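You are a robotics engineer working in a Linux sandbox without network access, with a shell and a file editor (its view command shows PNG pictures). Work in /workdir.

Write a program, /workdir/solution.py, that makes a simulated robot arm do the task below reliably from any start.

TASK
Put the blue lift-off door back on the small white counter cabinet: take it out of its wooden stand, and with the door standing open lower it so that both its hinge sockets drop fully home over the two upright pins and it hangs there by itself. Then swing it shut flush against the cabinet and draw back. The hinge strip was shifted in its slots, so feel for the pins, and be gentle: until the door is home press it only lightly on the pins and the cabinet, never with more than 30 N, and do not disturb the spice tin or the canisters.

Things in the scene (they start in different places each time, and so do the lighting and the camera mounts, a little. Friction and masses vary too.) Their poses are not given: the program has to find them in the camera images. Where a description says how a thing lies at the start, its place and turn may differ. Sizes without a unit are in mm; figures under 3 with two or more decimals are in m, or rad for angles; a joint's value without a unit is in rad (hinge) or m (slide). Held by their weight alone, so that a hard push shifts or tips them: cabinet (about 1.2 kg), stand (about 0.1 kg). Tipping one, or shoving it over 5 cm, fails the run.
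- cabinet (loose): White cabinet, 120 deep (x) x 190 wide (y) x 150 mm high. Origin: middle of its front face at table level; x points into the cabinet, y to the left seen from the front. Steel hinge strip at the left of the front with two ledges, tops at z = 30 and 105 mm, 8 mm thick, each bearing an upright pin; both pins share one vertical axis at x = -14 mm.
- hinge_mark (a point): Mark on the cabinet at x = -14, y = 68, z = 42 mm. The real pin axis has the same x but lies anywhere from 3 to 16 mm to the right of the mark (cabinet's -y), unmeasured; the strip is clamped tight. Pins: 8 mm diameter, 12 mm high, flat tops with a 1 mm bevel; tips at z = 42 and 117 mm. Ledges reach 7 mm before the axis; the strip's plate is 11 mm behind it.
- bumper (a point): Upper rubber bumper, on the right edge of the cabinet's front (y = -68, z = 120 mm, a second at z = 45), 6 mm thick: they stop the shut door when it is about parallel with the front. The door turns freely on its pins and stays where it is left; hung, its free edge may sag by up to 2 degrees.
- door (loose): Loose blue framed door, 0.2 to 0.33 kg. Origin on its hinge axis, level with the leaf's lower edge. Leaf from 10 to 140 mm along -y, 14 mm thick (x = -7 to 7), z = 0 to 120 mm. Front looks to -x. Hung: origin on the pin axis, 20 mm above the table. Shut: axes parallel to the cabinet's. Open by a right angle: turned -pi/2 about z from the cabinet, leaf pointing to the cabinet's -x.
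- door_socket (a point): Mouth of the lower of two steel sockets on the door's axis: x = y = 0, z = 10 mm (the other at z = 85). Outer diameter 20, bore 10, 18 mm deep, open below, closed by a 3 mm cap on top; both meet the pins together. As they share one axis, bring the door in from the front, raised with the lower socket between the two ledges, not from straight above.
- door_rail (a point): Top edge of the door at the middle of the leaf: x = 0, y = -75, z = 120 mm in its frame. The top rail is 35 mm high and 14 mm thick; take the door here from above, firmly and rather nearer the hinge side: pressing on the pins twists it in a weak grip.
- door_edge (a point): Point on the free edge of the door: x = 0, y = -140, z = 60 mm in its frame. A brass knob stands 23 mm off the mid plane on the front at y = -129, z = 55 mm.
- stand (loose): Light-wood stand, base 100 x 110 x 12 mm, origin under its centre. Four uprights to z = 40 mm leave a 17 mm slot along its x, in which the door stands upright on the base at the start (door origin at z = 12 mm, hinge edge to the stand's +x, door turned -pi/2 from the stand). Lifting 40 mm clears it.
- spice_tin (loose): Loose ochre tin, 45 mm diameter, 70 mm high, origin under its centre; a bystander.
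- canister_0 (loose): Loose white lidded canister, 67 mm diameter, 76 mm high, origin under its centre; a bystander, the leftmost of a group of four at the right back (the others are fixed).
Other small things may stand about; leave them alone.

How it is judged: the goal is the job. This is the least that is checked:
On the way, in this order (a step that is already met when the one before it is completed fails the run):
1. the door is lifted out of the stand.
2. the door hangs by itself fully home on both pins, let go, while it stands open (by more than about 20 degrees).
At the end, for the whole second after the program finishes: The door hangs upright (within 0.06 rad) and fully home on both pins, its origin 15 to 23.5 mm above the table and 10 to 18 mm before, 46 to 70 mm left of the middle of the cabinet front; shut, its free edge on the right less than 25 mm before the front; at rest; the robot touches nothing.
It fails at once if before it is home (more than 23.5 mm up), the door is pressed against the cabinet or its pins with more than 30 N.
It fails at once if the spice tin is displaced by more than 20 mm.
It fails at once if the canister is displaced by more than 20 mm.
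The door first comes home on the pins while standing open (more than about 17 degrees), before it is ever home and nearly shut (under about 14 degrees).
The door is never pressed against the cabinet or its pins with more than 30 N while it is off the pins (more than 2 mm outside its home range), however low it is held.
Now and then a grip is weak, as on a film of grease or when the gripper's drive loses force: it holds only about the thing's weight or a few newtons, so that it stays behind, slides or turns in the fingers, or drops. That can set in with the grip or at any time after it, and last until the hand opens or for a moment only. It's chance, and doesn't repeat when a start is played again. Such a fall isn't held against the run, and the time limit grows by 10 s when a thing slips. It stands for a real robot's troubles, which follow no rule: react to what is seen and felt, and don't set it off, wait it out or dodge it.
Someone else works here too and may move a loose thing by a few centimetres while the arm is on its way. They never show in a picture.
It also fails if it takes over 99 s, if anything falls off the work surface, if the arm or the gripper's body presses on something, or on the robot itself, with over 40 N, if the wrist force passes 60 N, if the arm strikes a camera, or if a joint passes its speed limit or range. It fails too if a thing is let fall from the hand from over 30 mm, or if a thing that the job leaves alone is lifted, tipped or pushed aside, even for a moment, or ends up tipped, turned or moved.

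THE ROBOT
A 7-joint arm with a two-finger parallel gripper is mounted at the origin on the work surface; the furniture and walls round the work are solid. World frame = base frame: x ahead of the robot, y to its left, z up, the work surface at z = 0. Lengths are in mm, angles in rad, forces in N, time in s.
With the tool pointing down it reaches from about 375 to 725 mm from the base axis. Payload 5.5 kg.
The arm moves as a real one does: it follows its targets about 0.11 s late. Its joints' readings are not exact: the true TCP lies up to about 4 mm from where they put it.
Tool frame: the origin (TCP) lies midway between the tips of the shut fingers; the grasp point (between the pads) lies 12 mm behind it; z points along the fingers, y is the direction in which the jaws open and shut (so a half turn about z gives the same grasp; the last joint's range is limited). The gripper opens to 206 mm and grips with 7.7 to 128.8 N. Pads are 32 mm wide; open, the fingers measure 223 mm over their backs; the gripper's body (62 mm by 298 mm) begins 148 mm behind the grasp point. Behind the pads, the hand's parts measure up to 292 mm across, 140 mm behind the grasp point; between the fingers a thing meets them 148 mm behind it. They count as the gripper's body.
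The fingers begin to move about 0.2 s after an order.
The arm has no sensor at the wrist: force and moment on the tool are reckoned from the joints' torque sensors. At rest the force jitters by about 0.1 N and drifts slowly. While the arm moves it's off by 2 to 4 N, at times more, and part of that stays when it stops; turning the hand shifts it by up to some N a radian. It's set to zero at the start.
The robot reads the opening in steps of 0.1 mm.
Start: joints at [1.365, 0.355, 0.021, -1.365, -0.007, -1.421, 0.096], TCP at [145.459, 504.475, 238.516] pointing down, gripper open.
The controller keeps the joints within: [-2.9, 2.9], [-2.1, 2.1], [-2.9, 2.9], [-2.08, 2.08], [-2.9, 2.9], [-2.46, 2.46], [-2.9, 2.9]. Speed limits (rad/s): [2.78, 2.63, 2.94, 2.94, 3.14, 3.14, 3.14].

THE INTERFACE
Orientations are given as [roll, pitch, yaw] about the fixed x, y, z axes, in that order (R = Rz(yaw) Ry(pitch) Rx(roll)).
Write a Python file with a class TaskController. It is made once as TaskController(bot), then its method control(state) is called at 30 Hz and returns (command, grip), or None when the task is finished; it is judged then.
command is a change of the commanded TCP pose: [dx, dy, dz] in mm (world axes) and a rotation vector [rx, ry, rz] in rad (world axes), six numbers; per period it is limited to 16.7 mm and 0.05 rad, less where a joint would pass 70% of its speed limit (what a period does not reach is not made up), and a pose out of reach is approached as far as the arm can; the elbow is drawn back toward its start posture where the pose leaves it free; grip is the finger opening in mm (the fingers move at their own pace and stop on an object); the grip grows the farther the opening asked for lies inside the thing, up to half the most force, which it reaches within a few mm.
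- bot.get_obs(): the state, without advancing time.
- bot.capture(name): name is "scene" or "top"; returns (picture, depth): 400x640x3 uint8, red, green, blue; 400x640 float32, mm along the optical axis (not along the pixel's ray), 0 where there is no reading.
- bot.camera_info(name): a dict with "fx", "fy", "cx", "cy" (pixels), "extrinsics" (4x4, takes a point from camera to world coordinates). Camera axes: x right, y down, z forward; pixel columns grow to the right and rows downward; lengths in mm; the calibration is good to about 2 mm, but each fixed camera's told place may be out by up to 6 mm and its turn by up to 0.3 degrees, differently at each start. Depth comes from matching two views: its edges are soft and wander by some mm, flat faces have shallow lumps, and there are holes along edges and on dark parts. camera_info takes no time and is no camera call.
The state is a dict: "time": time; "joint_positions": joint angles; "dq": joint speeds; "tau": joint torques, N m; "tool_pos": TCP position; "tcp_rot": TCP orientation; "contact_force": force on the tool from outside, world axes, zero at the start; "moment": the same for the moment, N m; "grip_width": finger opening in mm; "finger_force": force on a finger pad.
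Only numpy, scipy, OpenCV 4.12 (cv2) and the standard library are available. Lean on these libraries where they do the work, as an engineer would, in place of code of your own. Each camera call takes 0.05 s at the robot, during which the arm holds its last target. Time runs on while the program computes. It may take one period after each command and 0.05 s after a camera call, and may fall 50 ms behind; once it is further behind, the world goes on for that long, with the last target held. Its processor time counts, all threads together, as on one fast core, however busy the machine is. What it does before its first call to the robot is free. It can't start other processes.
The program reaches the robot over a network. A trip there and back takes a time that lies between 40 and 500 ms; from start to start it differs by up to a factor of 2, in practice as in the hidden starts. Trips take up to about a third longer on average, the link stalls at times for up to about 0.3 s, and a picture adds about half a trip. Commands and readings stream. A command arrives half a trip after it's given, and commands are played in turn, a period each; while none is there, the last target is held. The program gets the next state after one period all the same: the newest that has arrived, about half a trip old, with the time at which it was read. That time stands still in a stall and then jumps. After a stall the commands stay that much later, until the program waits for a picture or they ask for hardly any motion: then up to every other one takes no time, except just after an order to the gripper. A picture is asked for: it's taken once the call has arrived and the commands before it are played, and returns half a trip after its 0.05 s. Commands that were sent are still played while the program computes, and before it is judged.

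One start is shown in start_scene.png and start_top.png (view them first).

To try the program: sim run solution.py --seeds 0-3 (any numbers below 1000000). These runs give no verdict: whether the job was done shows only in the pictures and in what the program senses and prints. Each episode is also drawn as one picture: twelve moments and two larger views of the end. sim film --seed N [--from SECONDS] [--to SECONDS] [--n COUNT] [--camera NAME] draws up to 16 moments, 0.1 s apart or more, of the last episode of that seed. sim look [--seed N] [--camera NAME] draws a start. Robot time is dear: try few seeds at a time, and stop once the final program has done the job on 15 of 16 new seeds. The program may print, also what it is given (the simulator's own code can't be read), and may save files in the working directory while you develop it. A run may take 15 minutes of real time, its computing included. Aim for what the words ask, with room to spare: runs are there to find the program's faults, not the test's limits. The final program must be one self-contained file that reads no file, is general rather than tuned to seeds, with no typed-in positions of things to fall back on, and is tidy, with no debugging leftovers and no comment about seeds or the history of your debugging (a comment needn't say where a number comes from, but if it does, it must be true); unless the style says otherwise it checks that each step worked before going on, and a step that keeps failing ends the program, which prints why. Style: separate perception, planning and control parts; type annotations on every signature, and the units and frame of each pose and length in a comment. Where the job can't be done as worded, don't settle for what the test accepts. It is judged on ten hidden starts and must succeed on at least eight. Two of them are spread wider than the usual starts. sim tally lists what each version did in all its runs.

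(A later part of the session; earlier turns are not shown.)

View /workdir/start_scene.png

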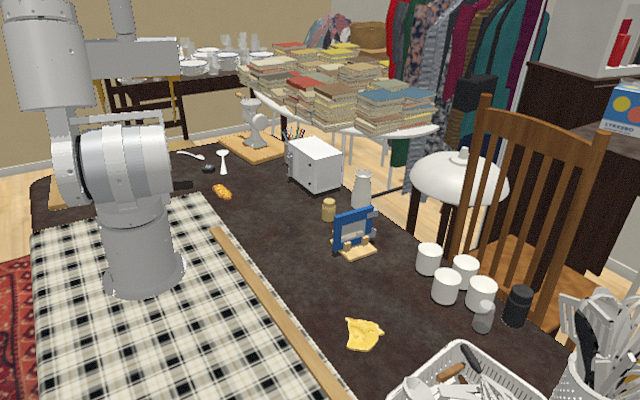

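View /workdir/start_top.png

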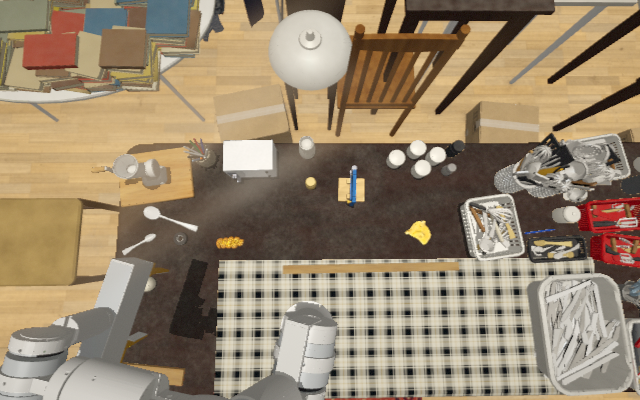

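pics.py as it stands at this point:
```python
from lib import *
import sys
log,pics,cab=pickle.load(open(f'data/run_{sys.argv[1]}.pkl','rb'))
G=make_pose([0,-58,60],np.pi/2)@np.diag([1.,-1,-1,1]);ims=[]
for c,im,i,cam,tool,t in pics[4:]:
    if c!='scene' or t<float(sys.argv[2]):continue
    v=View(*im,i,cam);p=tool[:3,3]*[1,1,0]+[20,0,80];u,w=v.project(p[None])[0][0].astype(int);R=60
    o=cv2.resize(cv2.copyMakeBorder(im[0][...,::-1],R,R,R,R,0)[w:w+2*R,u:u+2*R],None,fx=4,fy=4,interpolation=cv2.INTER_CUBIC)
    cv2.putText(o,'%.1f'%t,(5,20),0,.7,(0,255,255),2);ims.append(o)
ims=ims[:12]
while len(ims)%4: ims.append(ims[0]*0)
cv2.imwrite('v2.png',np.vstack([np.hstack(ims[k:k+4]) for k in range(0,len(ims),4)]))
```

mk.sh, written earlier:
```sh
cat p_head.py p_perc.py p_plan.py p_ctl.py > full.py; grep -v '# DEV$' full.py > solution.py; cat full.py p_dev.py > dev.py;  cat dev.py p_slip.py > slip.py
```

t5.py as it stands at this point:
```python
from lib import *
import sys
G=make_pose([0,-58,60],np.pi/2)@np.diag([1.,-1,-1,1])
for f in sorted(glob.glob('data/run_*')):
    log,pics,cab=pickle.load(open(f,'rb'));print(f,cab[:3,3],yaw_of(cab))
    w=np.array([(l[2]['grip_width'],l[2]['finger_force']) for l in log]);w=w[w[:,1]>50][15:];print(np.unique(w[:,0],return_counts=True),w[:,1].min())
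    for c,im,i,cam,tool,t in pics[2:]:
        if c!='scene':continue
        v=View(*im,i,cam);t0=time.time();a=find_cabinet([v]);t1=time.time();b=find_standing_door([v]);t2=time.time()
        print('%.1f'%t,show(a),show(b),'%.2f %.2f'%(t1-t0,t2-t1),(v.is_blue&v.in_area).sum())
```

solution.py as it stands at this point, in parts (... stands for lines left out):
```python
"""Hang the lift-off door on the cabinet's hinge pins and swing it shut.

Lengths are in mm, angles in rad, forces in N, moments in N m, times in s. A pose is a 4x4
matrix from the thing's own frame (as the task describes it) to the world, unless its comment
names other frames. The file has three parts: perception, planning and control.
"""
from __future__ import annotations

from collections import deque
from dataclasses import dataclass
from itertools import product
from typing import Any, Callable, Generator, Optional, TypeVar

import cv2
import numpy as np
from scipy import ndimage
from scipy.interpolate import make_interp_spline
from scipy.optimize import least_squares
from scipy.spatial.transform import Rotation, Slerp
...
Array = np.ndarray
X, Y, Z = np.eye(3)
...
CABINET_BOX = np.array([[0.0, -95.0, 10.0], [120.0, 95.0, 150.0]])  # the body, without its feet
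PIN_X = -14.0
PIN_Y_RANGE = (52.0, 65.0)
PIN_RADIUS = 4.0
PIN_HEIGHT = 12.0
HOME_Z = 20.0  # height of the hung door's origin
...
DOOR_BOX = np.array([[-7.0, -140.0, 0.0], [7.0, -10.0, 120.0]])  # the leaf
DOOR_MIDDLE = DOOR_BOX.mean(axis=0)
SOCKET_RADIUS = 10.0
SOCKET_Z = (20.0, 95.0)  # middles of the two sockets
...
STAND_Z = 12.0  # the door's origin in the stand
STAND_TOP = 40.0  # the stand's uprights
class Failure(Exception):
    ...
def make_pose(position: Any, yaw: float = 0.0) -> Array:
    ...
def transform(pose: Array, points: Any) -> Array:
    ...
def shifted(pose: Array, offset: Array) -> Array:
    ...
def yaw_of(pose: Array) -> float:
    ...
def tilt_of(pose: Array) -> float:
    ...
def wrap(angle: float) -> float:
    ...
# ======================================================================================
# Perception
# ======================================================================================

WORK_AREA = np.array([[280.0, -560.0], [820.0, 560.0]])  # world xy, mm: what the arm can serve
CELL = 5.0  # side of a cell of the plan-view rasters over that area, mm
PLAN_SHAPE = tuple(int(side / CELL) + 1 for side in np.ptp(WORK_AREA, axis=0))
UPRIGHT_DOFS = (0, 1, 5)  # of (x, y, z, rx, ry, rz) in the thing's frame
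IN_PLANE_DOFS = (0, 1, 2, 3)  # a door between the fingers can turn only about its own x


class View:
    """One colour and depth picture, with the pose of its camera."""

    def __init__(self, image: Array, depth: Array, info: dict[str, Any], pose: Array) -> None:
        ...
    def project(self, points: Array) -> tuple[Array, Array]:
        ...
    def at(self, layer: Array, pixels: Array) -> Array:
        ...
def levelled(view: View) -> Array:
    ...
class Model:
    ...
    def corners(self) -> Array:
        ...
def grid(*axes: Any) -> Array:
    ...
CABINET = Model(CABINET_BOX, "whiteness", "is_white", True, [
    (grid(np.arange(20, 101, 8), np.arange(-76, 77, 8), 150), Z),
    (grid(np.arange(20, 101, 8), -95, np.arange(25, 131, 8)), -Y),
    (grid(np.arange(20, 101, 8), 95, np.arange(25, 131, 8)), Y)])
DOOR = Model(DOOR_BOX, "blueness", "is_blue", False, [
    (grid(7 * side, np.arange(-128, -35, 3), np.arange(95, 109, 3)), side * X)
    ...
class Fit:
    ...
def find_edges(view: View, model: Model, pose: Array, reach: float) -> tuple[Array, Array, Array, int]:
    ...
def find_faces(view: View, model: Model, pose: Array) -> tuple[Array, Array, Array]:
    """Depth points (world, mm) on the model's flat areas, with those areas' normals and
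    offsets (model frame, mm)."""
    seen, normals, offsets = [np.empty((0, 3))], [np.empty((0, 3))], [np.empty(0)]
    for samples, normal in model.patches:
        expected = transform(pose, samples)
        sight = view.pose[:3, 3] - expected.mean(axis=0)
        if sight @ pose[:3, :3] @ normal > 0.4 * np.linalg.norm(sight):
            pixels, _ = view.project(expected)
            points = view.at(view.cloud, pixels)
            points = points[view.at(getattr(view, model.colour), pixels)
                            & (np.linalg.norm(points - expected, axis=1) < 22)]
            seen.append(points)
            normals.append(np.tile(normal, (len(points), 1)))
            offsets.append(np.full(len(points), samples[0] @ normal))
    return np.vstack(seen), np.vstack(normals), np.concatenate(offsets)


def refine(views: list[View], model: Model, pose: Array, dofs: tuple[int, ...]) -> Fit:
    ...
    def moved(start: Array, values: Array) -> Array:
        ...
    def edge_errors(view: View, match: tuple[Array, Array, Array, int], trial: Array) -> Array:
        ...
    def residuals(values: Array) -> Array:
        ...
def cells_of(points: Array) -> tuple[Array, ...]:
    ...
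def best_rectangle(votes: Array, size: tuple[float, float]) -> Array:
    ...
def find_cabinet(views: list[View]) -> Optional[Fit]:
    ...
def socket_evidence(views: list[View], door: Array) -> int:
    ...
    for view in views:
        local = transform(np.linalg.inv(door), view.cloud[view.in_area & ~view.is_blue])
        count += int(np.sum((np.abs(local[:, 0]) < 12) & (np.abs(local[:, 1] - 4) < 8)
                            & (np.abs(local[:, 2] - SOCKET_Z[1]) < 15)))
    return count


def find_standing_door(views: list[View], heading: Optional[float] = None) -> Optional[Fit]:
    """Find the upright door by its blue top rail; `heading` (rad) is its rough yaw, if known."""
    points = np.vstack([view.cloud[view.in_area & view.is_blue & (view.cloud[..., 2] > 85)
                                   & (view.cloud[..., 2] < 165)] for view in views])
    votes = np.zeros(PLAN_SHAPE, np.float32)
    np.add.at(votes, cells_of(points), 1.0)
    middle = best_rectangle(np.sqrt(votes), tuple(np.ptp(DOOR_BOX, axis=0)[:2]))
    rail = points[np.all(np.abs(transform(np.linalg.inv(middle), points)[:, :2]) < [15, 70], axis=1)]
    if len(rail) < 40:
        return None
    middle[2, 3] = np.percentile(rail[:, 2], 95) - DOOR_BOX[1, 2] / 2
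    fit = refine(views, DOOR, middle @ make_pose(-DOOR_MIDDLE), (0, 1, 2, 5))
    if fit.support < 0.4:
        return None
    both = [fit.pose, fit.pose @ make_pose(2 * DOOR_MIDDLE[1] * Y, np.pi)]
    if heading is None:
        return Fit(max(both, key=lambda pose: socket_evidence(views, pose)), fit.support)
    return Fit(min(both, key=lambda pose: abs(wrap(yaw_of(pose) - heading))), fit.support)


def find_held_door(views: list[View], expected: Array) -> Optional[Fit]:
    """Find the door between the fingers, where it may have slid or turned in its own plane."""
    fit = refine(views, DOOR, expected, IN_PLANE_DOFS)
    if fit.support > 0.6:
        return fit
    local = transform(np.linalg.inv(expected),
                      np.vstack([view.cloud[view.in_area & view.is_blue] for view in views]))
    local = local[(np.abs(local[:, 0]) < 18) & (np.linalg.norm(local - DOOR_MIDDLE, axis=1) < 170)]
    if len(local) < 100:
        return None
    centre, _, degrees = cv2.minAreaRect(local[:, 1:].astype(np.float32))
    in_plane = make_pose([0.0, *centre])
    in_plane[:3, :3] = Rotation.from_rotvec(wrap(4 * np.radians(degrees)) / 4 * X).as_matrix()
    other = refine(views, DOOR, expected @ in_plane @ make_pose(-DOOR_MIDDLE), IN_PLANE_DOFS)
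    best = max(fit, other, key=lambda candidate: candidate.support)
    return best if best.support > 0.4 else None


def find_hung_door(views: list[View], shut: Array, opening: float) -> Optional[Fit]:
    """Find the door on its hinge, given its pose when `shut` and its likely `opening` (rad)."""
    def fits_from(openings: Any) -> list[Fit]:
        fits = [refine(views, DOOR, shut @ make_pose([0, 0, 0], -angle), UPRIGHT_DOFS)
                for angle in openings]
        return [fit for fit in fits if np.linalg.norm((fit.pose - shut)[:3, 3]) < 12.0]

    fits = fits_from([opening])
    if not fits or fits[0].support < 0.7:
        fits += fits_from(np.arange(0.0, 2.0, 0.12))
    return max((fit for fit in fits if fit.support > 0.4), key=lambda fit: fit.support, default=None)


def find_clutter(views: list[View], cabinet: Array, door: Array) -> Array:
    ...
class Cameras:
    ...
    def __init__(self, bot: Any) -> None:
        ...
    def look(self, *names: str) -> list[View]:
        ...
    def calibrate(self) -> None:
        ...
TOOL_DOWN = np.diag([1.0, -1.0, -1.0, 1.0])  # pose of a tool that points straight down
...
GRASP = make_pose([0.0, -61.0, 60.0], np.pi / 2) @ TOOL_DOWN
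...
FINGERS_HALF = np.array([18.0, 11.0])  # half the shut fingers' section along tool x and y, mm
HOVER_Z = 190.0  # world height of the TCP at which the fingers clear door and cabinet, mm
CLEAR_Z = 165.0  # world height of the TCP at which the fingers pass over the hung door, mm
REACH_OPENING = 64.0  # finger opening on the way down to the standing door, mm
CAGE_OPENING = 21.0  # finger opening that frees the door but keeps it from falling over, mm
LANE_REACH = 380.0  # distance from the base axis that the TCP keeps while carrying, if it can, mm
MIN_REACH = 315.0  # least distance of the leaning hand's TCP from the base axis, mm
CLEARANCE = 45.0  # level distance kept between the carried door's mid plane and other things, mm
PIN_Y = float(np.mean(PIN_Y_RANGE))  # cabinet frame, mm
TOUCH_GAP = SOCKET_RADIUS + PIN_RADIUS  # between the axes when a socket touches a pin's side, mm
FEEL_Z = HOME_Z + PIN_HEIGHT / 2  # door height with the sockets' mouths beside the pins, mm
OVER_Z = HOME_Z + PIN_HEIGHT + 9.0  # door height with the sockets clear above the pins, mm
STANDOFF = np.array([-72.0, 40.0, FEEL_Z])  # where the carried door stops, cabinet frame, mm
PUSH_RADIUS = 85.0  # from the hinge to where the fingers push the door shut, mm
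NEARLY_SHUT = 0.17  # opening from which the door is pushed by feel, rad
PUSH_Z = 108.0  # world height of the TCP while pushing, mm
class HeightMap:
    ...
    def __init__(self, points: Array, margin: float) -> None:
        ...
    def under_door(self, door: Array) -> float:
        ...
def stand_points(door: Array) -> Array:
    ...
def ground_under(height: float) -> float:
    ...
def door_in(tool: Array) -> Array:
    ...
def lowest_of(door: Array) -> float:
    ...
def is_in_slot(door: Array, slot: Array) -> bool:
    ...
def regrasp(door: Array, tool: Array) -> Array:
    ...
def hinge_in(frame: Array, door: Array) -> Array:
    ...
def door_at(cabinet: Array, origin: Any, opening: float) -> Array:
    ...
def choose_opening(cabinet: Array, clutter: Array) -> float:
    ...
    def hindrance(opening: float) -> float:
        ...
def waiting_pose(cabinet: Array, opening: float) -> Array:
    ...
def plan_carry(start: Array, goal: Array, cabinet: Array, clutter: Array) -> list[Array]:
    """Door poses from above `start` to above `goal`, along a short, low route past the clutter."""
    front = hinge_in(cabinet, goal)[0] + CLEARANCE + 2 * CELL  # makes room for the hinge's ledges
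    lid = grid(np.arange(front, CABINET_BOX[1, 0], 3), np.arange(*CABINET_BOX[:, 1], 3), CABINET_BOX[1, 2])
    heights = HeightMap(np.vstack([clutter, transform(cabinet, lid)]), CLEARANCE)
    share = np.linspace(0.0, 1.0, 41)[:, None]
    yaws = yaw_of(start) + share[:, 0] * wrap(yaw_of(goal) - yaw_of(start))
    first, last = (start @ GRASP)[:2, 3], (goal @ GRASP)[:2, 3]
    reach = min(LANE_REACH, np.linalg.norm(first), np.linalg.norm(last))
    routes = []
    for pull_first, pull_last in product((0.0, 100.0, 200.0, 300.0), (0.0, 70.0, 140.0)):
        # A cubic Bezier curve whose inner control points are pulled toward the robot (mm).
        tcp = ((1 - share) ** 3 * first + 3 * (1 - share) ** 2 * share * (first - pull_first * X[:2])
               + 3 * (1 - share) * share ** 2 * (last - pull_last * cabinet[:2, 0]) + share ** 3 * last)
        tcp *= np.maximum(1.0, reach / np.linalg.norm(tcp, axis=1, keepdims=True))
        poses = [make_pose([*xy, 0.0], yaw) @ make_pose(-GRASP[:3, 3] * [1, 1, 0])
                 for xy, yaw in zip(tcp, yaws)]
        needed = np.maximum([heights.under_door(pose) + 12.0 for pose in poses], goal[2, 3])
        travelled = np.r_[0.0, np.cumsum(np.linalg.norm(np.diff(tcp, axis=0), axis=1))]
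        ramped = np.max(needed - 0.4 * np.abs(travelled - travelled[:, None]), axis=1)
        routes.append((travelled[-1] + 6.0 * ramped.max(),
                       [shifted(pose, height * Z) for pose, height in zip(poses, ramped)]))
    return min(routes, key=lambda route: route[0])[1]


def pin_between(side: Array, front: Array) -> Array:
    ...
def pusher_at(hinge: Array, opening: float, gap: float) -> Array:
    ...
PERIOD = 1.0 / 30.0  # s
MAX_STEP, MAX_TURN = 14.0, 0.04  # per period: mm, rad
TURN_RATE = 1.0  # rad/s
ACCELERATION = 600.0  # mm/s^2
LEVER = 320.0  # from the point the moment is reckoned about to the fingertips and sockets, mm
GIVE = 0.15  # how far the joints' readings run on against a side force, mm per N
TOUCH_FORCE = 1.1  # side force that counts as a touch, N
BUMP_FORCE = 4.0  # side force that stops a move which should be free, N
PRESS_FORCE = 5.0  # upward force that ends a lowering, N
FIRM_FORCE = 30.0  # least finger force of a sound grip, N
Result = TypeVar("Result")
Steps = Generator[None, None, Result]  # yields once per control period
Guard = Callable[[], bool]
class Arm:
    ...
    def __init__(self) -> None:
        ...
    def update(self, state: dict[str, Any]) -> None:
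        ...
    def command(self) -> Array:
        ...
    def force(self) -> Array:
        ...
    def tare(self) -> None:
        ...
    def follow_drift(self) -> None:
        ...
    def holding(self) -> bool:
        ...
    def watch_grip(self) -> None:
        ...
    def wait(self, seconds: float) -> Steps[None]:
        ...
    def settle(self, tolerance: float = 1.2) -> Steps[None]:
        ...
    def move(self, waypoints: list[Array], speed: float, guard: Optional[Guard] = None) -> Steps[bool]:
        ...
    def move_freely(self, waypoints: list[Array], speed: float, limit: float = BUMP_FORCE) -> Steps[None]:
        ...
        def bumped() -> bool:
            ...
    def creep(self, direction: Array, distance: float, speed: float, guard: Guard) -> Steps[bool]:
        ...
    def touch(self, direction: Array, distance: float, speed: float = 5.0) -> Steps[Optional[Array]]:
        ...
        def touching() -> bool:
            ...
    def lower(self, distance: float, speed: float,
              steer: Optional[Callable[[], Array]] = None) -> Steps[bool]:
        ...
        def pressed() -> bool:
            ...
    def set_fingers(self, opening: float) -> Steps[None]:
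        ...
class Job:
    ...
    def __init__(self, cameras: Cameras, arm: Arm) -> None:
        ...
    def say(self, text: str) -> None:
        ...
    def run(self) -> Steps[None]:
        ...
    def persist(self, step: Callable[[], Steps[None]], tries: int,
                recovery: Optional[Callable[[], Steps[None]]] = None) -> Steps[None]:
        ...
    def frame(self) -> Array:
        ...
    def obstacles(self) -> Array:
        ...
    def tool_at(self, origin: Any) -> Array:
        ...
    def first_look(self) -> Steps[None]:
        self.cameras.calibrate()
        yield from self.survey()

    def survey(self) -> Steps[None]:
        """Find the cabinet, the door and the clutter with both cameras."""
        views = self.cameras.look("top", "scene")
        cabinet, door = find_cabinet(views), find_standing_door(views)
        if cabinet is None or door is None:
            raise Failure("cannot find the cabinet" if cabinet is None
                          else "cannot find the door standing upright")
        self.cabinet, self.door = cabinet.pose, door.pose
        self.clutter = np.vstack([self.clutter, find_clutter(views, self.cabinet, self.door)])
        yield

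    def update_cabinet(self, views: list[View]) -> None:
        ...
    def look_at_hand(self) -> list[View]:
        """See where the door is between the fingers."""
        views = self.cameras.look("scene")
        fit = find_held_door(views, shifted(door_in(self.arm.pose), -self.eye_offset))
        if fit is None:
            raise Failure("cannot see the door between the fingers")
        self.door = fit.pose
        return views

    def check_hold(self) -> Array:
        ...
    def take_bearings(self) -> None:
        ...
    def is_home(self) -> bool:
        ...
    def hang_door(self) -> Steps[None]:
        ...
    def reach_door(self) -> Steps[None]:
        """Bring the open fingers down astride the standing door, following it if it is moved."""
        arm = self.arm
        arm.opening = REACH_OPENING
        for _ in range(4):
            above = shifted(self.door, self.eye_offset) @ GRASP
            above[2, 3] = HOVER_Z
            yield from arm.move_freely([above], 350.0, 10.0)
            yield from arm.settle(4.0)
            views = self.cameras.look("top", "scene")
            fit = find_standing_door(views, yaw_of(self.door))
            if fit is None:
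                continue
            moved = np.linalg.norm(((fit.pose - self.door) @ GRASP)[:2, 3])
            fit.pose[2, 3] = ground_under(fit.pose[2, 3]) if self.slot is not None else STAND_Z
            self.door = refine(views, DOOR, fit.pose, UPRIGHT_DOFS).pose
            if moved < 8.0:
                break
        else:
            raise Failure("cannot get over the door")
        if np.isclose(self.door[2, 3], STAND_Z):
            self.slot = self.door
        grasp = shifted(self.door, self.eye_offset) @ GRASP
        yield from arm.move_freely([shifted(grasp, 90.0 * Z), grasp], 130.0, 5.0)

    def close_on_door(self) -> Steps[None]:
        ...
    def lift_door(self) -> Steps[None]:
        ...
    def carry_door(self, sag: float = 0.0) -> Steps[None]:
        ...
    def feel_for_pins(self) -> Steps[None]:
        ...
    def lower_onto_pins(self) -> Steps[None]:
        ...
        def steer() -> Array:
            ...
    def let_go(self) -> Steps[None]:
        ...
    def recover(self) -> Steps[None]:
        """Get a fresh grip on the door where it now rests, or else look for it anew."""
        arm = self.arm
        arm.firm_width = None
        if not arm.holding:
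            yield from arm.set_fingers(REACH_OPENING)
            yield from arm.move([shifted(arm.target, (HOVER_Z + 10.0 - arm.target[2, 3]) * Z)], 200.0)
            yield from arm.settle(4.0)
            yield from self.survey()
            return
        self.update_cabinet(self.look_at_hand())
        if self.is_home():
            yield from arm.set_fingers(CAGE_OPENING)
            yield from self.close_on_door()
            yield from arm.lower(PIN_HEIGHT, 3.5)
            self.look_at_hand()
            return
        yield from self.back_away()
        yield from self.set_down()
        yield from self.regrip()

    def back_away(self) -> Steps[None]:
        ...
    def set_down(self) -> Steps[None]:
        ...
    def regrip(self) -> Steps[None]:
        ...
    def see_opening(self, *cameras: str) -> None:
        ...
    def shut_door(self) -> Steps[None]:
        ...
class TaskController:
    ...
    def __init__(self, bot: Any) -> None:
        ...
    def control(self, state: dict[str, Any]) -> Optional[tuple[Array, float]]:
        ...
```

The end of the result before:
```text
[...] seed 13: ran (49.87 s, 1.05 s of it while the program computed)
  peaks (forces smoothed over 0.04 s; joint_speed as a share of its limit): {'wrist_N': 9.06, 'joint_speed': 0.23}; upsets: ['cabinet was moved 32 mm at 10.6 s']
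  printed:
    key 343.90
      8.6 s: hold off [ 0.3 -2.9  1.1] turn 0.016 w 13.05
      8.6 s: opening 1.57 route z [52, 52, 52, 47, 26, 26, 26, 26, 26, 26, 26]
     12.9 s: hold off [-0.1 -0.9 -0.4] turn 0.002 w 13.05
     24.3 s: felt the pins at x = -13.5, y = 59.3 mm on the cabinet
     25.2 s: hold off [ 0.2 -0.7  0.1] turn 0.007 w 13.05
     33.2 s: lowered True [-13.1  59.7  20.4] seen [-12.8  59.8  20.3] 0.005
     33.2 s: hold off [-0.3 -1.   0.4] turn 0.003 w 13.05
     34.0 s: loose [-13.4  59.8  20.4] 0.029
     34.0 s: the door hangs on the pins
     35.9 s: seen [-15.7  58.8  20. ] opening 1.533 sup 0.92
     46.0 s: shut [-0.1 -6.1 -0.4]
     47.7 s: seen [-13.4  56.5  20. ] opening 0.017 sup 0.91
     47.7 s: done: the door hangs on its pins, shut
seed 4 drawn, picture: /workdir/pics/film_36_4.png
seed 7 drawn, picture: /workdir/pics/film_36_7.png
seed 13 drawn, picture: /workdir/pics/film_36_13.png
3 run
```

```bash
cd /workdir; sed -i '/^LANE_REACH/d; s/min(LANE_REACH,/min(MIN_REACH,/' p_plan.py; sh mk.sh; python3 - <<'E'
exec(open('solution.py').read().replace('from __future__ import annotations',''))
import glob,pickle
for f in sorted(glob.glob('data/run_*')):
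    log,pics,cab=pickle.load(open(f,'rb'))
    vs=[View(*im,i,cam) for c,im,i,cam,_,_ in pics[2:4]]
    c=find_cabinet(vs).pose;d=find_standing_door(vs).pose;d[2,3]=12
    ob=np.vstack([find_clutter(vs,c,d),stand_points(d)]);o=choose_opening(c,ob);g=waiting_pose(c,o);r=plan_carry(d,g,c,ob)
    print(f[9:15],c[:2,3].round(),d[:2,3].round(),round(yaw_of(d)+1.57,2),socket_evidence(vs,d),socket_evidence(vs,d@make_pose([0,-150,0],np.pi)),round(o,2),[int(p[2,3]) for p in r[::4]],min(np.linalg.norm((p@GRASP)[:2,3]) for p in r).round())
E
```

```text
317.74 [483. -62.] [622. 241.] 0.36 15 0 1.57 [52, 52, 52, 52, 42, 26, 26, 26, 26, 26, 26] 323.0
319.01 [430. 153.] [ 571. -262.] -0.36 24 0 1.57 [52, 52, 52, 52, 31, 26, 26, 26, 26, 26, 26] 315.0
320.14 [ 509. -278.] [596. 274.] -0.5 24 0 1.57 [52, 52, 52, 26, 26, 26, 26, 26, 26, 26, 26] 399.0
321.06 [547. 137.] [ 613. -206.] -0.38 21 0 1.57 [52, 52, 52, 52, 32, 26, 26, 26, 26, 26, 26] 391.0
324.73 [ 630. -239.] [514. 337.] 0.13 14 0 1.57 [52, 52, 52, 34, 26, 26, 26, 26, 26, 26, 26] 484.0
327.92 [619. 205.] [ 565. -282.] -0.29 20 0 1.57 [52, 52, 52, 33, 26, 26, 26, 26, 26, 26, 26] 469.0
329.81 [495. 290.] [643. -90.] 0.09 19 0 1.57 [52, 52, 52, 30, 26, 26, 26, 28, 28, 28, 28] 377.0
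332.75 [506. 122.] [ 647. -261.] 0.01 9 0 1.57 [52, 52, 52, 32, 26, 26, 26, 26, 26, 26, 26] 366.0
343.53 [ 596. -194.] [611. 376.] 0.49 16 0 1.57 [52, 52, 52, 45, 25, 25, 25, 25, 25, 25, 25] 433.0
343.76 [622. 190.] [ 572. -113.] 0.31 13 0 1.57 [52, 52, 52, 42, 26, 26, 26, 26, 26, 26, 26] 466.0
343.90 [ 537. -160.] [598. 224.] -0.09 21 0 1.57 [52, 52, 52, 47, 26, 26, 26, 26, 26, 26, 26] 401.0
344.85 [ 427. -175.] [556. 252.] -0.01 17 0 1.57 [52, 52, 52, 41, 26, 26, 26, 26, 26, 26, 26] 315.0
345.06 [ 621. -182.] [698. 105.] -0.51 23 0 1.57 [53, 66, 81, 85, 85, 76, 57, 41, 28, 26, 26] 479.0
345.72 [548. 135.] [ 637. -199.] 0.16 14 0 1.57 [52, 52, 52, 33, 26, 26, 26, 26, 26, 26, 26] 394.0
```

```bash
cd /workdir; sim run solution.py --seeds 100-107
```

```text
seed 100: ran (51.57 s, 1.18 s of it while the program computed)
  peaks (forces smoothed over 0.04 s; joint_speed as a share of its limit): {'wrist_N': 8.57, 'joint_speed': 0.31}
  printed:
     26.0 s: felt the pins at x = -15.8, y = 56.1 mm on the cabinet
     35.7 s: the door hangs on the pins
     49.2 s: done: the door hangs on its pins, shut
seed 101: ran (49.81 s, 1.16 s of it while the program computed)
  peaks (forces smoothed over 0.04 s; joint_speed as a share of its limit): {'wrist_N': 9.26, 'joint_speed': 0.24}
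  printed:
     23.8 s: felt the pins at x = -14.7, y = 62.8 mm on the cabinet
     34.1 s: the door hangs on the pins
     47.5 s: done: the door hangs on its pins, shut
seed 102: ran (48.74 s, 1.18 s of it while the program computed)
  peaks (forces smoothed over 0.04 s; joint_speed as a share of its limit): {'wrist_N': 9.1, 'joint_speed': 0.32}; upsets: ['cabinet was moved 26 mm at 12.8 s']
  printed:
     24.2 s: felt the pins at x = -14.3, y = 55.4 mm on the cabinet
     34.0 s: the door hangs on the pins
     46.5 s: done: the door hangs on its pins, shut
seed 103: ran (50.78 s, 1.29 s of it while the program computed)
  peaks (forces smoothed over 0.04 s; joint_speed as a share of its limit): {'wrist_N': 8.71, 'joint_speed': 0.21}; upsets: ['cabinet was moved 18 mm at 12.5 s']
  printed:
     23.7 s: felt the pins at x = -14.8, y = 51.2 mm on the cabinet
     33.4 s: the door hangs on the pins
     48.4 s: done: the door hangs on its pins, shut
seed 104: ran (57.32 s, 1.44 s of it while the program computed)
  peaks (forces smoothed over 0.04 s; joint_speed as a share of its limit): {'wrist_N': 7.19, 'joint_speed': 0.3}
  printed:
     12.9 s: hang_door, try 1: the grip gave way (opening 13.2 mm, 24 N)
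     31.8 s: felt the pins at x = -13.8, y = 50.9 mm on the cabinet
     41.2 s: the door hangs on the pins
     55.1 s: done: the door hangs on its pins, shut
seed 105: ran (51.89 s, 1.17 s of it while the program computed)
  peaks (forces smoothed over 0.04 s; joint_speed as a share of its limit): {'wrist_N': 7.48, 'joint_speed': 0.29}; upsets: ['cabinet was moved 29 mm at 13.2 s']
  printed:
     27.0 s: felt the pins at x = -11.8, y = 60.7 mm on the cabinet
     36.6 s: the door hangs on the pins
     49.6 s: done: the door hangs on its pins, shut
seed 106: ran (51.08 s, 1.12 s of it while the program computed)
  peaks (forces smoothed over 0.04 s; joint_speed as a share of its limit): {'wrist_N': 9.77, 'joint_speed': 0.23}
  printed:
     24.6 s: felt the pins at x = -13.7, y = 62.6 mm on the cabinet
     34.4 s: the door hangs on the pins
     48.8 s: done: the door hangs on its pins, shut
seed 107: stopped at 99.01 s: out of time (99.01 s, 2.81 s of it while the program computed)
  peaks (forces smoothed over 0.04 s; joint_speed as a share of its limit): {'wrist_N': 5.5, 'joint_speed': 0.29}
  printed:
     10.4 s: hang_door, try 1: the door has slid 20 mm and turned 0.10 rad in the hand
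     21.6 s: hang_door, try 2: the fingers did not close on the door's rail
     34.3 s: hang_door, try 3: the door has slid -7 mm and turned 0.03 rad in the hand
     51.9 s: hang_door, try 4: the fingers did not close on the door's rail
     61.0 s: hang_door, try 5: the door has slid -12 mm and turned 0.06 rad in the hand
     89.7 s: felt the pins at x = -13.8, y = 63.5 mm on the cabinet
seed 100 drawn, picture: /workdir/pics/film_44_100.png
seed 101 drawn, picture: /workdir/pics/film_44_101.png
seed 102 drawn, picture: /workdir/pics/film_44_102.png
seed 103 drawn, picture: /workdir/pics/film_44_103.png
seed 104 drawn, picture: /workdir/pics/film_44_104.png
seed 105 drawn, picture: /workdir/pics/film_44_105.png
seed 106 drawn, picture: /workdir/pics/film_44_106.png
seed 107 drawn, picture: /workdir/pics/film_44_107.png
8 run
```

```bash
cd /workdir; sim run dev.py --seeds 107 | tee o.txt; K=$(grep key o.txt | awk '{print $2}'); python3 pics.py $K 0
```

View /workdir/v2.png

```text
seed 107: ran (84.96 s, 2.12 s of it while the program computed)
  peaks (forces smoothed over 0.04 s; joint_speed as a share of its limit): {'wrist_N': 11.48, 'joint_speed': 0.29}
  printed:
    key 320.40
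     10.6 s: hold off [-39.  -37.7  24.2] turn 0.136 w 13.05
     10.6 s: hang_door, try 1: the door has slid 24 mm and turned 0.14 rad in the hand
     11.4 s: hang_door, try 2: cannot see the door between the fingers
     12.0 s: set down ground 12.0 gap 27.7 tilt 0.03 z 52.3
     17.2 s: settled [ 619.1 -148.7  156.1] tilt 0.219
     21.7 s: hang_door, try 3: cannot see the door between the fingers
     31.2 s: hold off [-12.3  -6.7  -3.9] turn 0.020 w 12.95
     31.2 s: hang_door, try 4: the door has slid -4 mm and turned 0.02 rad in the hand
     31.9 s: opening 1.57 route z [52, 52, 26, 26, 26, 26, 26, 26, 26, 26, 26]
     36.6 s: set down ground 0.0 gap 36.5 tilt 0.01 z 26.4
     43.3 s: settled [401.4 181.1   0.8] tilt 0.009
     44.1 s: settled [401.3 181.4   0.7] tilt 0.009
     47.5 s: hold off [0.3 0.2 0.7] turn 0.006 w 13.05
     47.5 s: opening 1.57 route z [26, 26, 26, 26, 26, 26, 26, 26, 26, 26, 26]
     49.0 s: hold off [-0.1 -1.2  1.4] turn 0.010 w 13.05
     60.6 s: felt the pins at x = -13.7, y = 63.5 mm on the cabinet
     61.4 s: hold off [ 0.1  1.4 -0.1] turn 0.017 w 13.05
     69.4 s: lowered True [-13.5  63.7  20.3] seen [-15.   60.5  22.3] 0.018
     69.4 s: hold off [ 1.1  2.2 -0.8] turn 0.017 w 13.05
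     70.2 s: loose [-14.8  60.4  22.3] 0.041
     70.2 s: the door hangs on the pins
     72.2 s: seen [-15.8  64.6  20. ] opening 1.510 sup 0.92
     81.1 s: shut [-2.9 -6.1 -0.4]
     82.7 s: seen [-14.2  60.   20. ] opening 0.022 sup 0.89
     82.7 s: done: the door hangs on its pins, shut
seed 107 drawn, picture: /workdir/pics/film_45_107.png
1 run
```

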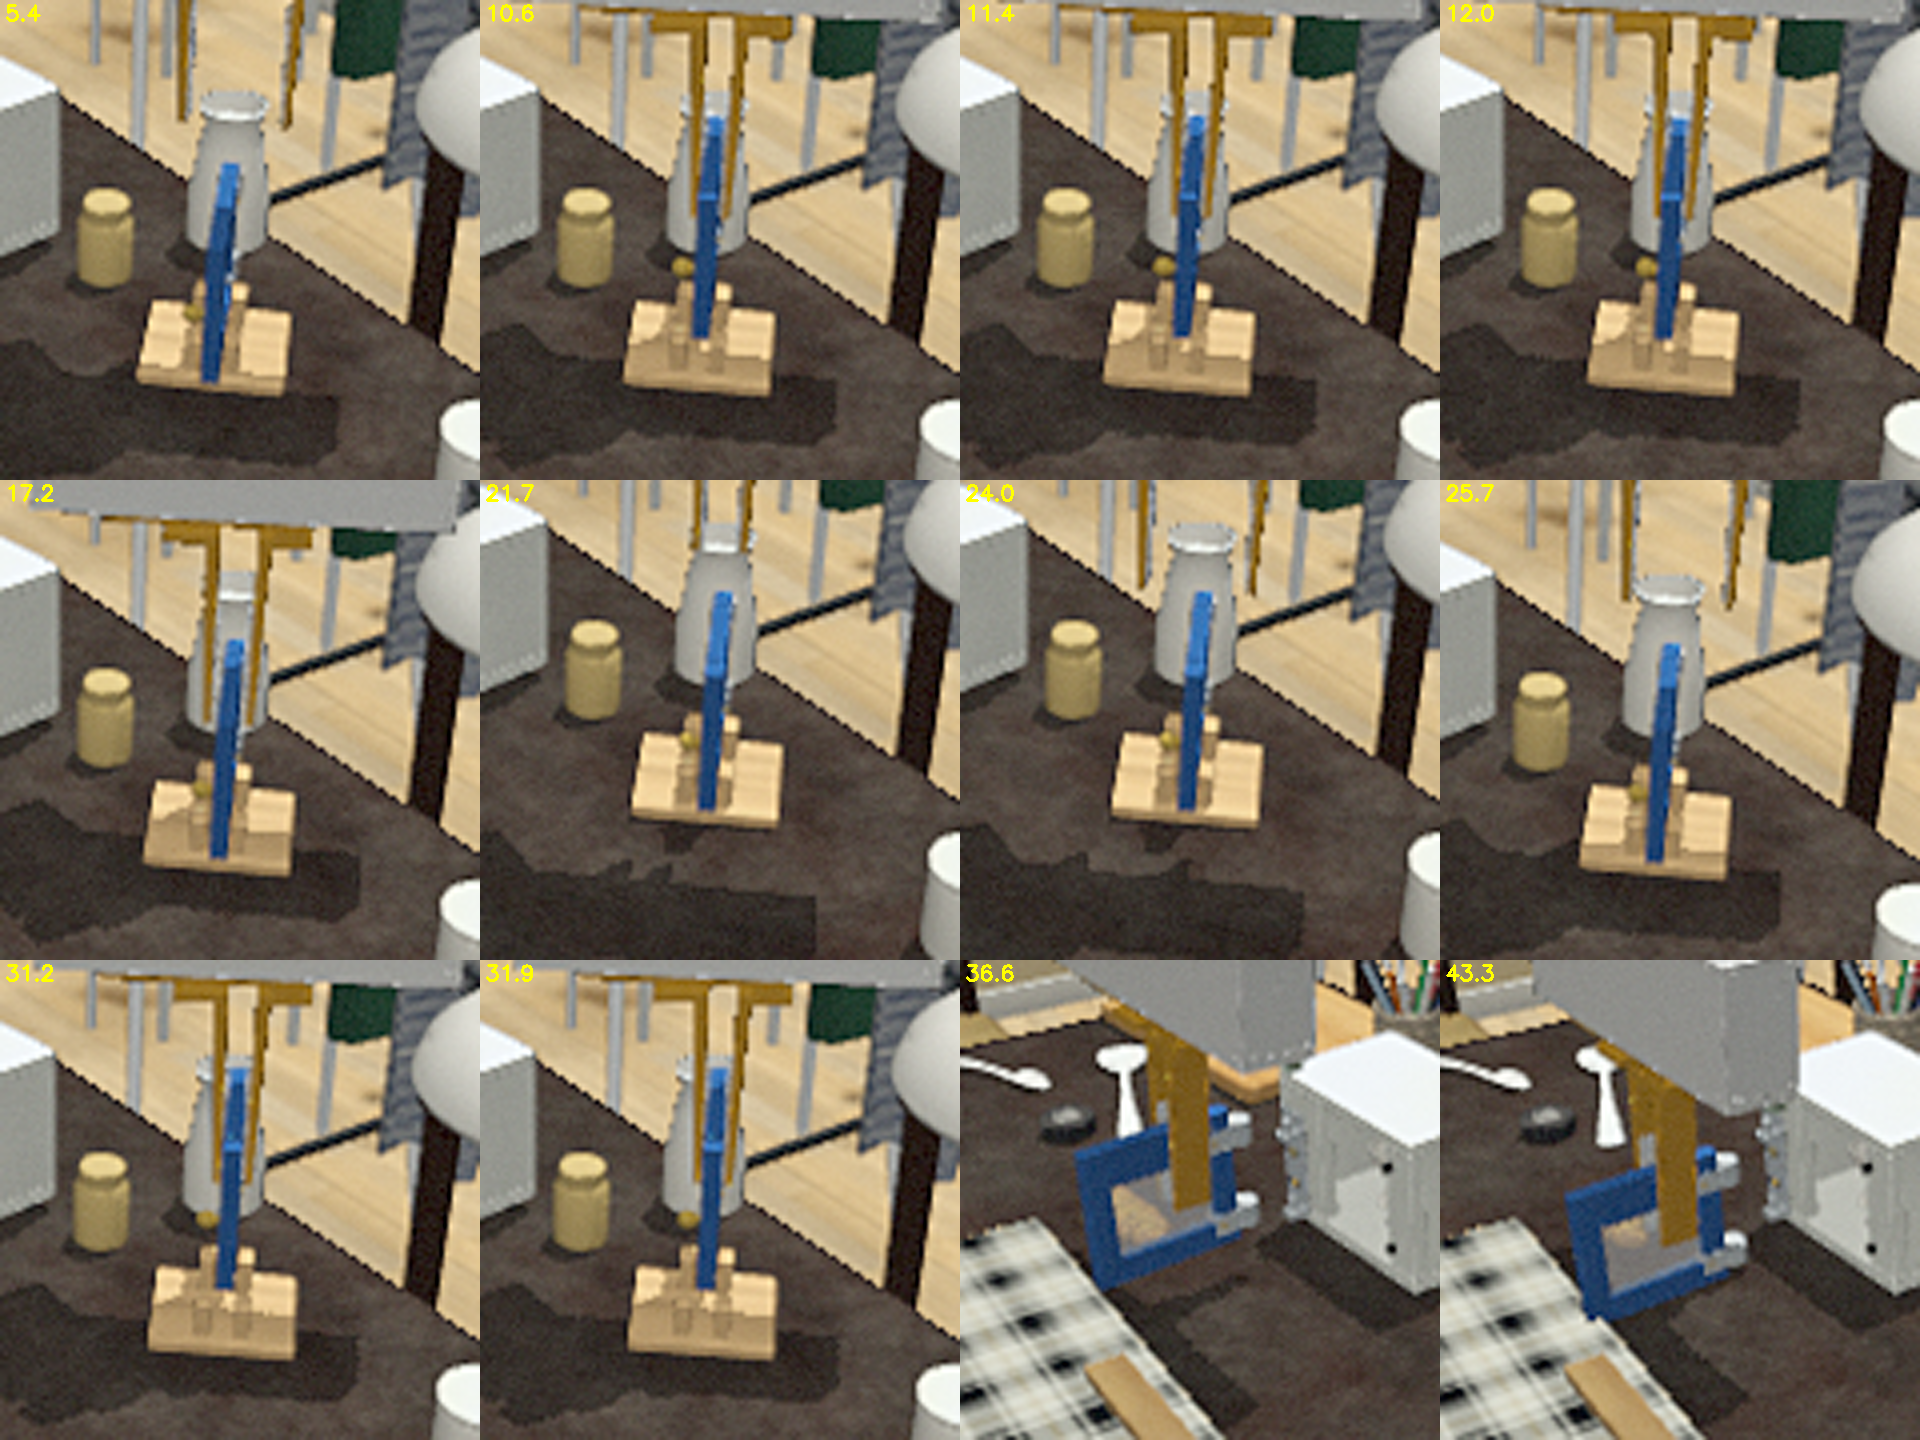

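```bash
cd /workdir; python3 - <<'E'
def R(a,b):
    global s
    assert a in s,a
    s=s.replace(a,b)
def B(a,b,new):
    global s
    i=s.index(a);j=s.index(b,i);s=s[:i]+new+s[j:]
s=open('p_perc.py').read()
R('''def find_standing_door(views: list[View], heading: Optional[float] = None) -> Optional[Fit]:
    """Find the upright door by its blue top rail; `heading` (rad) is its rough yaw, if known."""''',
'''def find_standing_door(views: list[View], height: Optional[float] = None,
                       heading: Optional[float] = None) -> Optional[Fit]:
    """Find the upright door by its blue top rail, given the `height` (mm) of its origin and its
    rough `heading` (rad) if they are known."""''')
R('''    middle[2, 3] = np.percentile(rail[:, 2], 95) - DOOR_BOX[1, 2] / 2
    fit = refine(views, DOOR, middle @ make_pose(-DOOR_MIDDLE), (0, 1, 2, 5))
''','''    if height is None:
        height = float(np.percentile(rail[:, 2], 95)) - DOOR_BOX[1, 2]
    middle[2, 3] = height + DOOR_MIDDLE[2]
    fit = refine(views, DOOR, middle @ make_pose(-DOOR_MIDDLE), UPRIGHT_DOFS)
''')
B('def find_held_door','def find_hung_door','''def fit_edge_on(view: View, expected: Array) -> Fit:
    """Fit a held door that is seen nearly edge-on: only its height and side shift can be told."""
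    aligned = refine([view], DOOR, expected, (0,)).pose
    along, up = np.arange(-136, -12, 4), np.arange(4, 117, 4)
    border = np.vstack([grid(0, along, up[[0, -1]]), grid(0, along[[0, -1]], up)])

    def blue_share(door: Array) -> float:
        return float(view.at(view.is_blue, view.project(transform(door, border))[0]).mean())

    start = max((shifted(aligned, -drop * Z) for drop in np.arange(0.0, 61.0, 4.0)), key=blue_share)
    return refine([view], DOOR, start, (0, 2))


def fit_face_on(view: View, expected: Array) -> Fit:
    """Fit a held door whose face is seen, from its blue outline if it has left the expected pose."""
    fit = refine([view], DOOR, expected, IN_PLANE_DOFS)
    local = transform(np.linalg.inv(expected), view.cloud[view.in_area & view.is_blue])
    local = local[(np.abs(local[:, 0]) < 18) & (np.linalg.norm(local - DOOR_MIDDLE, axis=1) < 150)]
    if fit.support > 0.65 or len(local) < 100:
        return fit
    centre, _, degrees = cv2.minAreaRect(local[:, 1:].astype(np.float32))
    in_plane = make_pose([0.0, *centre])
    in_plane[:3, :3] = Rotation.from_rotvec(wrap(4 * np.radians(degrees)) / 4 * X).as_matrix()
    other = refine([view], DOOR, expected @ in_plane @ make_pose(-DOOR_MIDDLE), IN_PLANE_DOFS)
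    return max(fit, other, key=lambda candidate: candidate.support)


def find_held_door(view: View, expected: Array) -> Optional[Fit]:
    """Find the door between the fingers, where it may have slid or turned from the `expected` pose."""
    middle = transform(expected, DOOR_MIDDLE)
    sight = view.pose[:3, 3] - middle
    face_on = abs(sight @ expected[:3, 0]) > MIN_FACING * np.linalg.norm(sight)
    fit = fit_face_on(view, expected) if face_on else fit_edge_on(view, expected)
    near = np.linalg.norm(transform(fit.pose, DOOR_MIDDLE) - middle) < 80.0
    return fit if near and fit.support > 0.4 else None


''')
R("normal > 0.4 * np","normal > MIN_FACING * np")
R("UPRIGHT_DOFS = ","MIN_FACING = 0.4  # least cosine between a face's normal and the line of sight for it to be measured\nUPRIGHT_DOFS = ")
open('p_perc.py','w').write(s)
s=open('p_ctl.py').read()
R("find_held_door(views,","find_held_door(views[0],")
R("yield from self.survey()\n\n    def survey(self) -> Steps[None]:","yield from self.survey(STAND_Z)\n\n    def survey(self, door_height: Optional[float] = None) -> Steps[None]:")
R('"""Find the cabinet, the door and the clutter with both cameras."""','"""Find the cabinet, the clutter and the door, whose origin\'s height (mm) may be known."""')
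R("find_standing_door(views)\n","find_standing_door(views, door_height)\n")
R('''        arm.opening = REACH_OPENING
        for _''','''        arm.opening = REACH_OPENING
        ground = ground_under(self.door[2, 3])
        for _''')
R("find_standing_door(views, yaw_of(self.door))","find_standing_door(views, ground, yaw_of(self.door))")
B("            fit.pose[2, 3] = ground_under","            if moved","            self.door = fit.pose\n")
R("np.isclose(self.door[2, 3], STAND_Z)","np.isclose(ground, STAND_Z)")
open('p_ctl.py','w').write(s)
E
sh mk.sh; cat > t6.py <<'E'
exec(open('solution.py').read().replace('from __future__ import annotations',''))
import glob,pickle
np.set_printoptions(precision=1,suppress=True,linewidth=200)
def show(f): return None if f is None else f'{f.pose[:3,3]} {yaw_of(f.pose):.3f} s{f.support:.2f}'
for f in sorted(glob.glob('data/run_*')):
    log,pics,cab=pickle.load(open(f,'rb'))
    V=[View(*im,i,cam) for c,im,i,cam,_,_ in pics[2:6]]
    a=find_standing_door(V[:2],12.)
    print(f[9:15],show(a),'|',show(find_standing_door(V[2:],12.,yaw_of(a.pose))),'|',show(find_standing_door(V[3:],12.,yaw_of(a.pose))),'| free',show(find_standing_door(V[2:])))
log,pics,cab=pickle.load(open('data/run_320.40.pkl','rb'))
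for c,im,i,cam,tool,t in pics[6:]:
    if c=='scene' and t<45:
        v=View(*im,i,cam)
        for up in(0,12,40):
            e=shifted(door_in(tool),up*Z);f=find_held_door(v,e);print('%.1f'%t,up,f and (transform(door_in(tool),DOOR_MIDDLE)-transform(f.pose,DOOR_MIDDLE)),f and round(f.support,2),end=' | ')
        print()
E
python3 t6.py
```

```text
317.74 [622.2 240.9  12. ] -1.212 s0.95 | [621.8 240.5  12. ] -1.211 s0.92 | [621.7 240.7  12. ] -1.207 s0.77 | free [621.8 240.4  12.1] -1.211 s0.92
319.01 [ 571.3 -262.    12. ] -1.930 s0.84 | [ 571.1 -261.6   12. ] -1.913 s0.83 | [ 571.1 -261.6   12. ] -1.913 s0.83 | free [ 571.4 -261.4   11.7] -1.914 s0.83
320.14 [595.7 272.6  12. ] -2.072 s0.87 | [592.3 267.2  12. ] -2.129 s0.83 | [594.4 270.5  12. ] -2.051 s0.77 | free [594.3 270.7  10.2] -2.097 s0.77
320.40 [666.7 -77.4  12. ] -0.736 s0.85 | [667.9 -76.5  12. ] -0.738 s0.75 | [663.4 -82.   12. ] -0.737 s0.82 | free [667.7 -76.7  13.6] -0.738 s0.77
321.06 [ 613.  -205.7   12. ] -1.955 s0.81 | [ 613.6 -204.1   12. ] -1.938 s0.81 | [ 613.6 -204.1   12. ] -1.938 s0.81 | free [ 615.  -202.5    9.9] -1.947 s0.82
324.73 [513.8 336.6  12. ] -1.440 s0.84 | [514.1 337.7  12. ] -1.436 s0.83 | [513.5 336.9  12. ] -1.429 s0.82 | free [514.1 337.8  11.8] -1.436 s0.82
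327.92 [ 564.9 -282.6   12. ] -1.845 s0.83 | [ 563.8 -283.8   12. ] -1.849 s0.85 | [ 563.8 -283.8   12. ] -1.849 s0.85 | free [ 564.9 -282.7   10.6] -1.853 s0.85
329.81 [643.7 -89.4  12. ] -1.480 s0.81 | [643.8 -89.2  12. ] -1.478 s0.79 | [643.3 -89.2  12. ] -1.471 s0.78 | free [643.4 -89.4  12.5] -1.475 s0.79
332.75 [ 647.2 -260.8   12. ] -1.554 s0.92 | [ 646.8 -261.    12. ] -1.551 s0.77 | [ 646.8 -261.    12. ] -1.551 s0.77 | free [ 647.1 -260.7   11.7] -1.552 s0.77
343.53 [610.6 375.9  12. ] -1.075 s0.94 | [610.5 375.8  12. ] -1.075 s0.87 | [609.1 373.3  12. ] -1.071 s0.80 | free [610.5 375.8  12.1] -1.075 s0.87
343.76 [ 572.  -112.9   12. ] -1.254 s0.85 | [ 571.3 -113.3   12. ] -1.252 s0.79 | [ 570.9 -114.    12. ] -1.252 s0.78 | free [ 571.  -113.7   12.7] -1.252 s0.79
343.90 [598.6 223.9  12. ] -1.665 s0.81 | [598.6 223.4  12. ] -1.672 s0.83 | [598.  222.8  12. ] -1.658 s0.77 | free [598.7 223.5  11.9] -1.671 s0.83
344.85 [555.4 251.9  12. ] -1.583 s0.85 | [555.4 251.7  12. ] -1.586 s0.85 | [554.3 250.   12. ] -1.574 s0.80 | free [555.4 251.7  11.9] -1.587 s0.85
345.06 [698.3 105.5  12. ] -2.086 s0.83 | [698.1 105.2  12. ] -2.091 s0.76 | [697.1 103.5  12. ] -2.109 s0.76 | free [698.2 105.4  11.7] -2.091 s0.76
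345.72 [ 637.  -198.4   12. ] -1.413 s0.80 | [ 637.3 -197.8   12. ] -1.410 s0.78 | [ 637.1 -198.    12. ] -1.409 s0.79 | free [ 637.2 -197.9   12.2] -1.410 s0.78
10.6 0 [-3.8  3.5 -0.5] 0.65 | 10.6 12 [-3.8  3.5 -0.5] 0.65 | 10.6 40 [-3.8  3.5 -0.5] 0.65 | 
11.4 0 [-3.9  3.5 -1.2] 0.69 | 11.4 12 [-3.9  3.5 -1.2] 0.69 | 11.4 40 [-3.9  3.5 -1.2] 0.69 | 
12.0 0 [ -4.1   3.7 -19.1] 0.64 | 12.0 12 [ -4.1   3.7 -19.1] 0.64 | 12.0 40 [ -4.1   3.7 -19.1] 0.64 | 
17.2 0 [-4.5  4.1 12.2] 0.69 | 17.2 12 [-4.5  4.1 12.2] 0.69 | 17.2 40 [-4.5  4.1 12.2] 0.69 | 
21.7 0 [-6.7  6.1 65.3] 0.5 | 21.7 12 None None | 21.7 40 None None | 
24.0 0 [-7.2  6.5 71. ] 0.6 | 24.0 12 [-7.1  6.5 33.3] 0.47 | 24.0 40 None None | 
25.7 0 [-0.4  0.3 62.6] 0.66 | 25.7 12 None None | 25.7 40 None None | 
31.2 0 [ -3.8   3.3 -13. ] 0.65 | 31.2 12 [ -3.8   3.3 -13. ] 0.65 | 31.2 40 [ -3.8   3.3 -13. ] 0.65 | 
31.9 0 [ -3.7   3.3 -12.8] 0.64 | 31.9 12 [ -3.7   3.3 -12.8] 0.62 | 31.9 40 [ -3.7   3.2 -12.8] 0.62 | 
36.6 0 [  0.7  -0.3 -11.1] 0.82 | 36.6 12 [  0.7  -0.3 -11.1] 0.82 | 36.6 40 [-17.2  -1.5 -11.7] 0.56 | 
43.3 0 [-2.5  0.4 -5.3] 0.79 | 43.3 12 [-2.5  0.4 -5.3] 0.78 | 43.3 40 [-2.5  0.4 -5.3] 0.79 | 
44.1 0 [-0.5  2.5 -0.4] 0.79 | 44.1 12 [-0.5  2.5 -0.4] 0.79 | 44.1 40 [-0.5  2.5 -0.4] 0.79 |
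```

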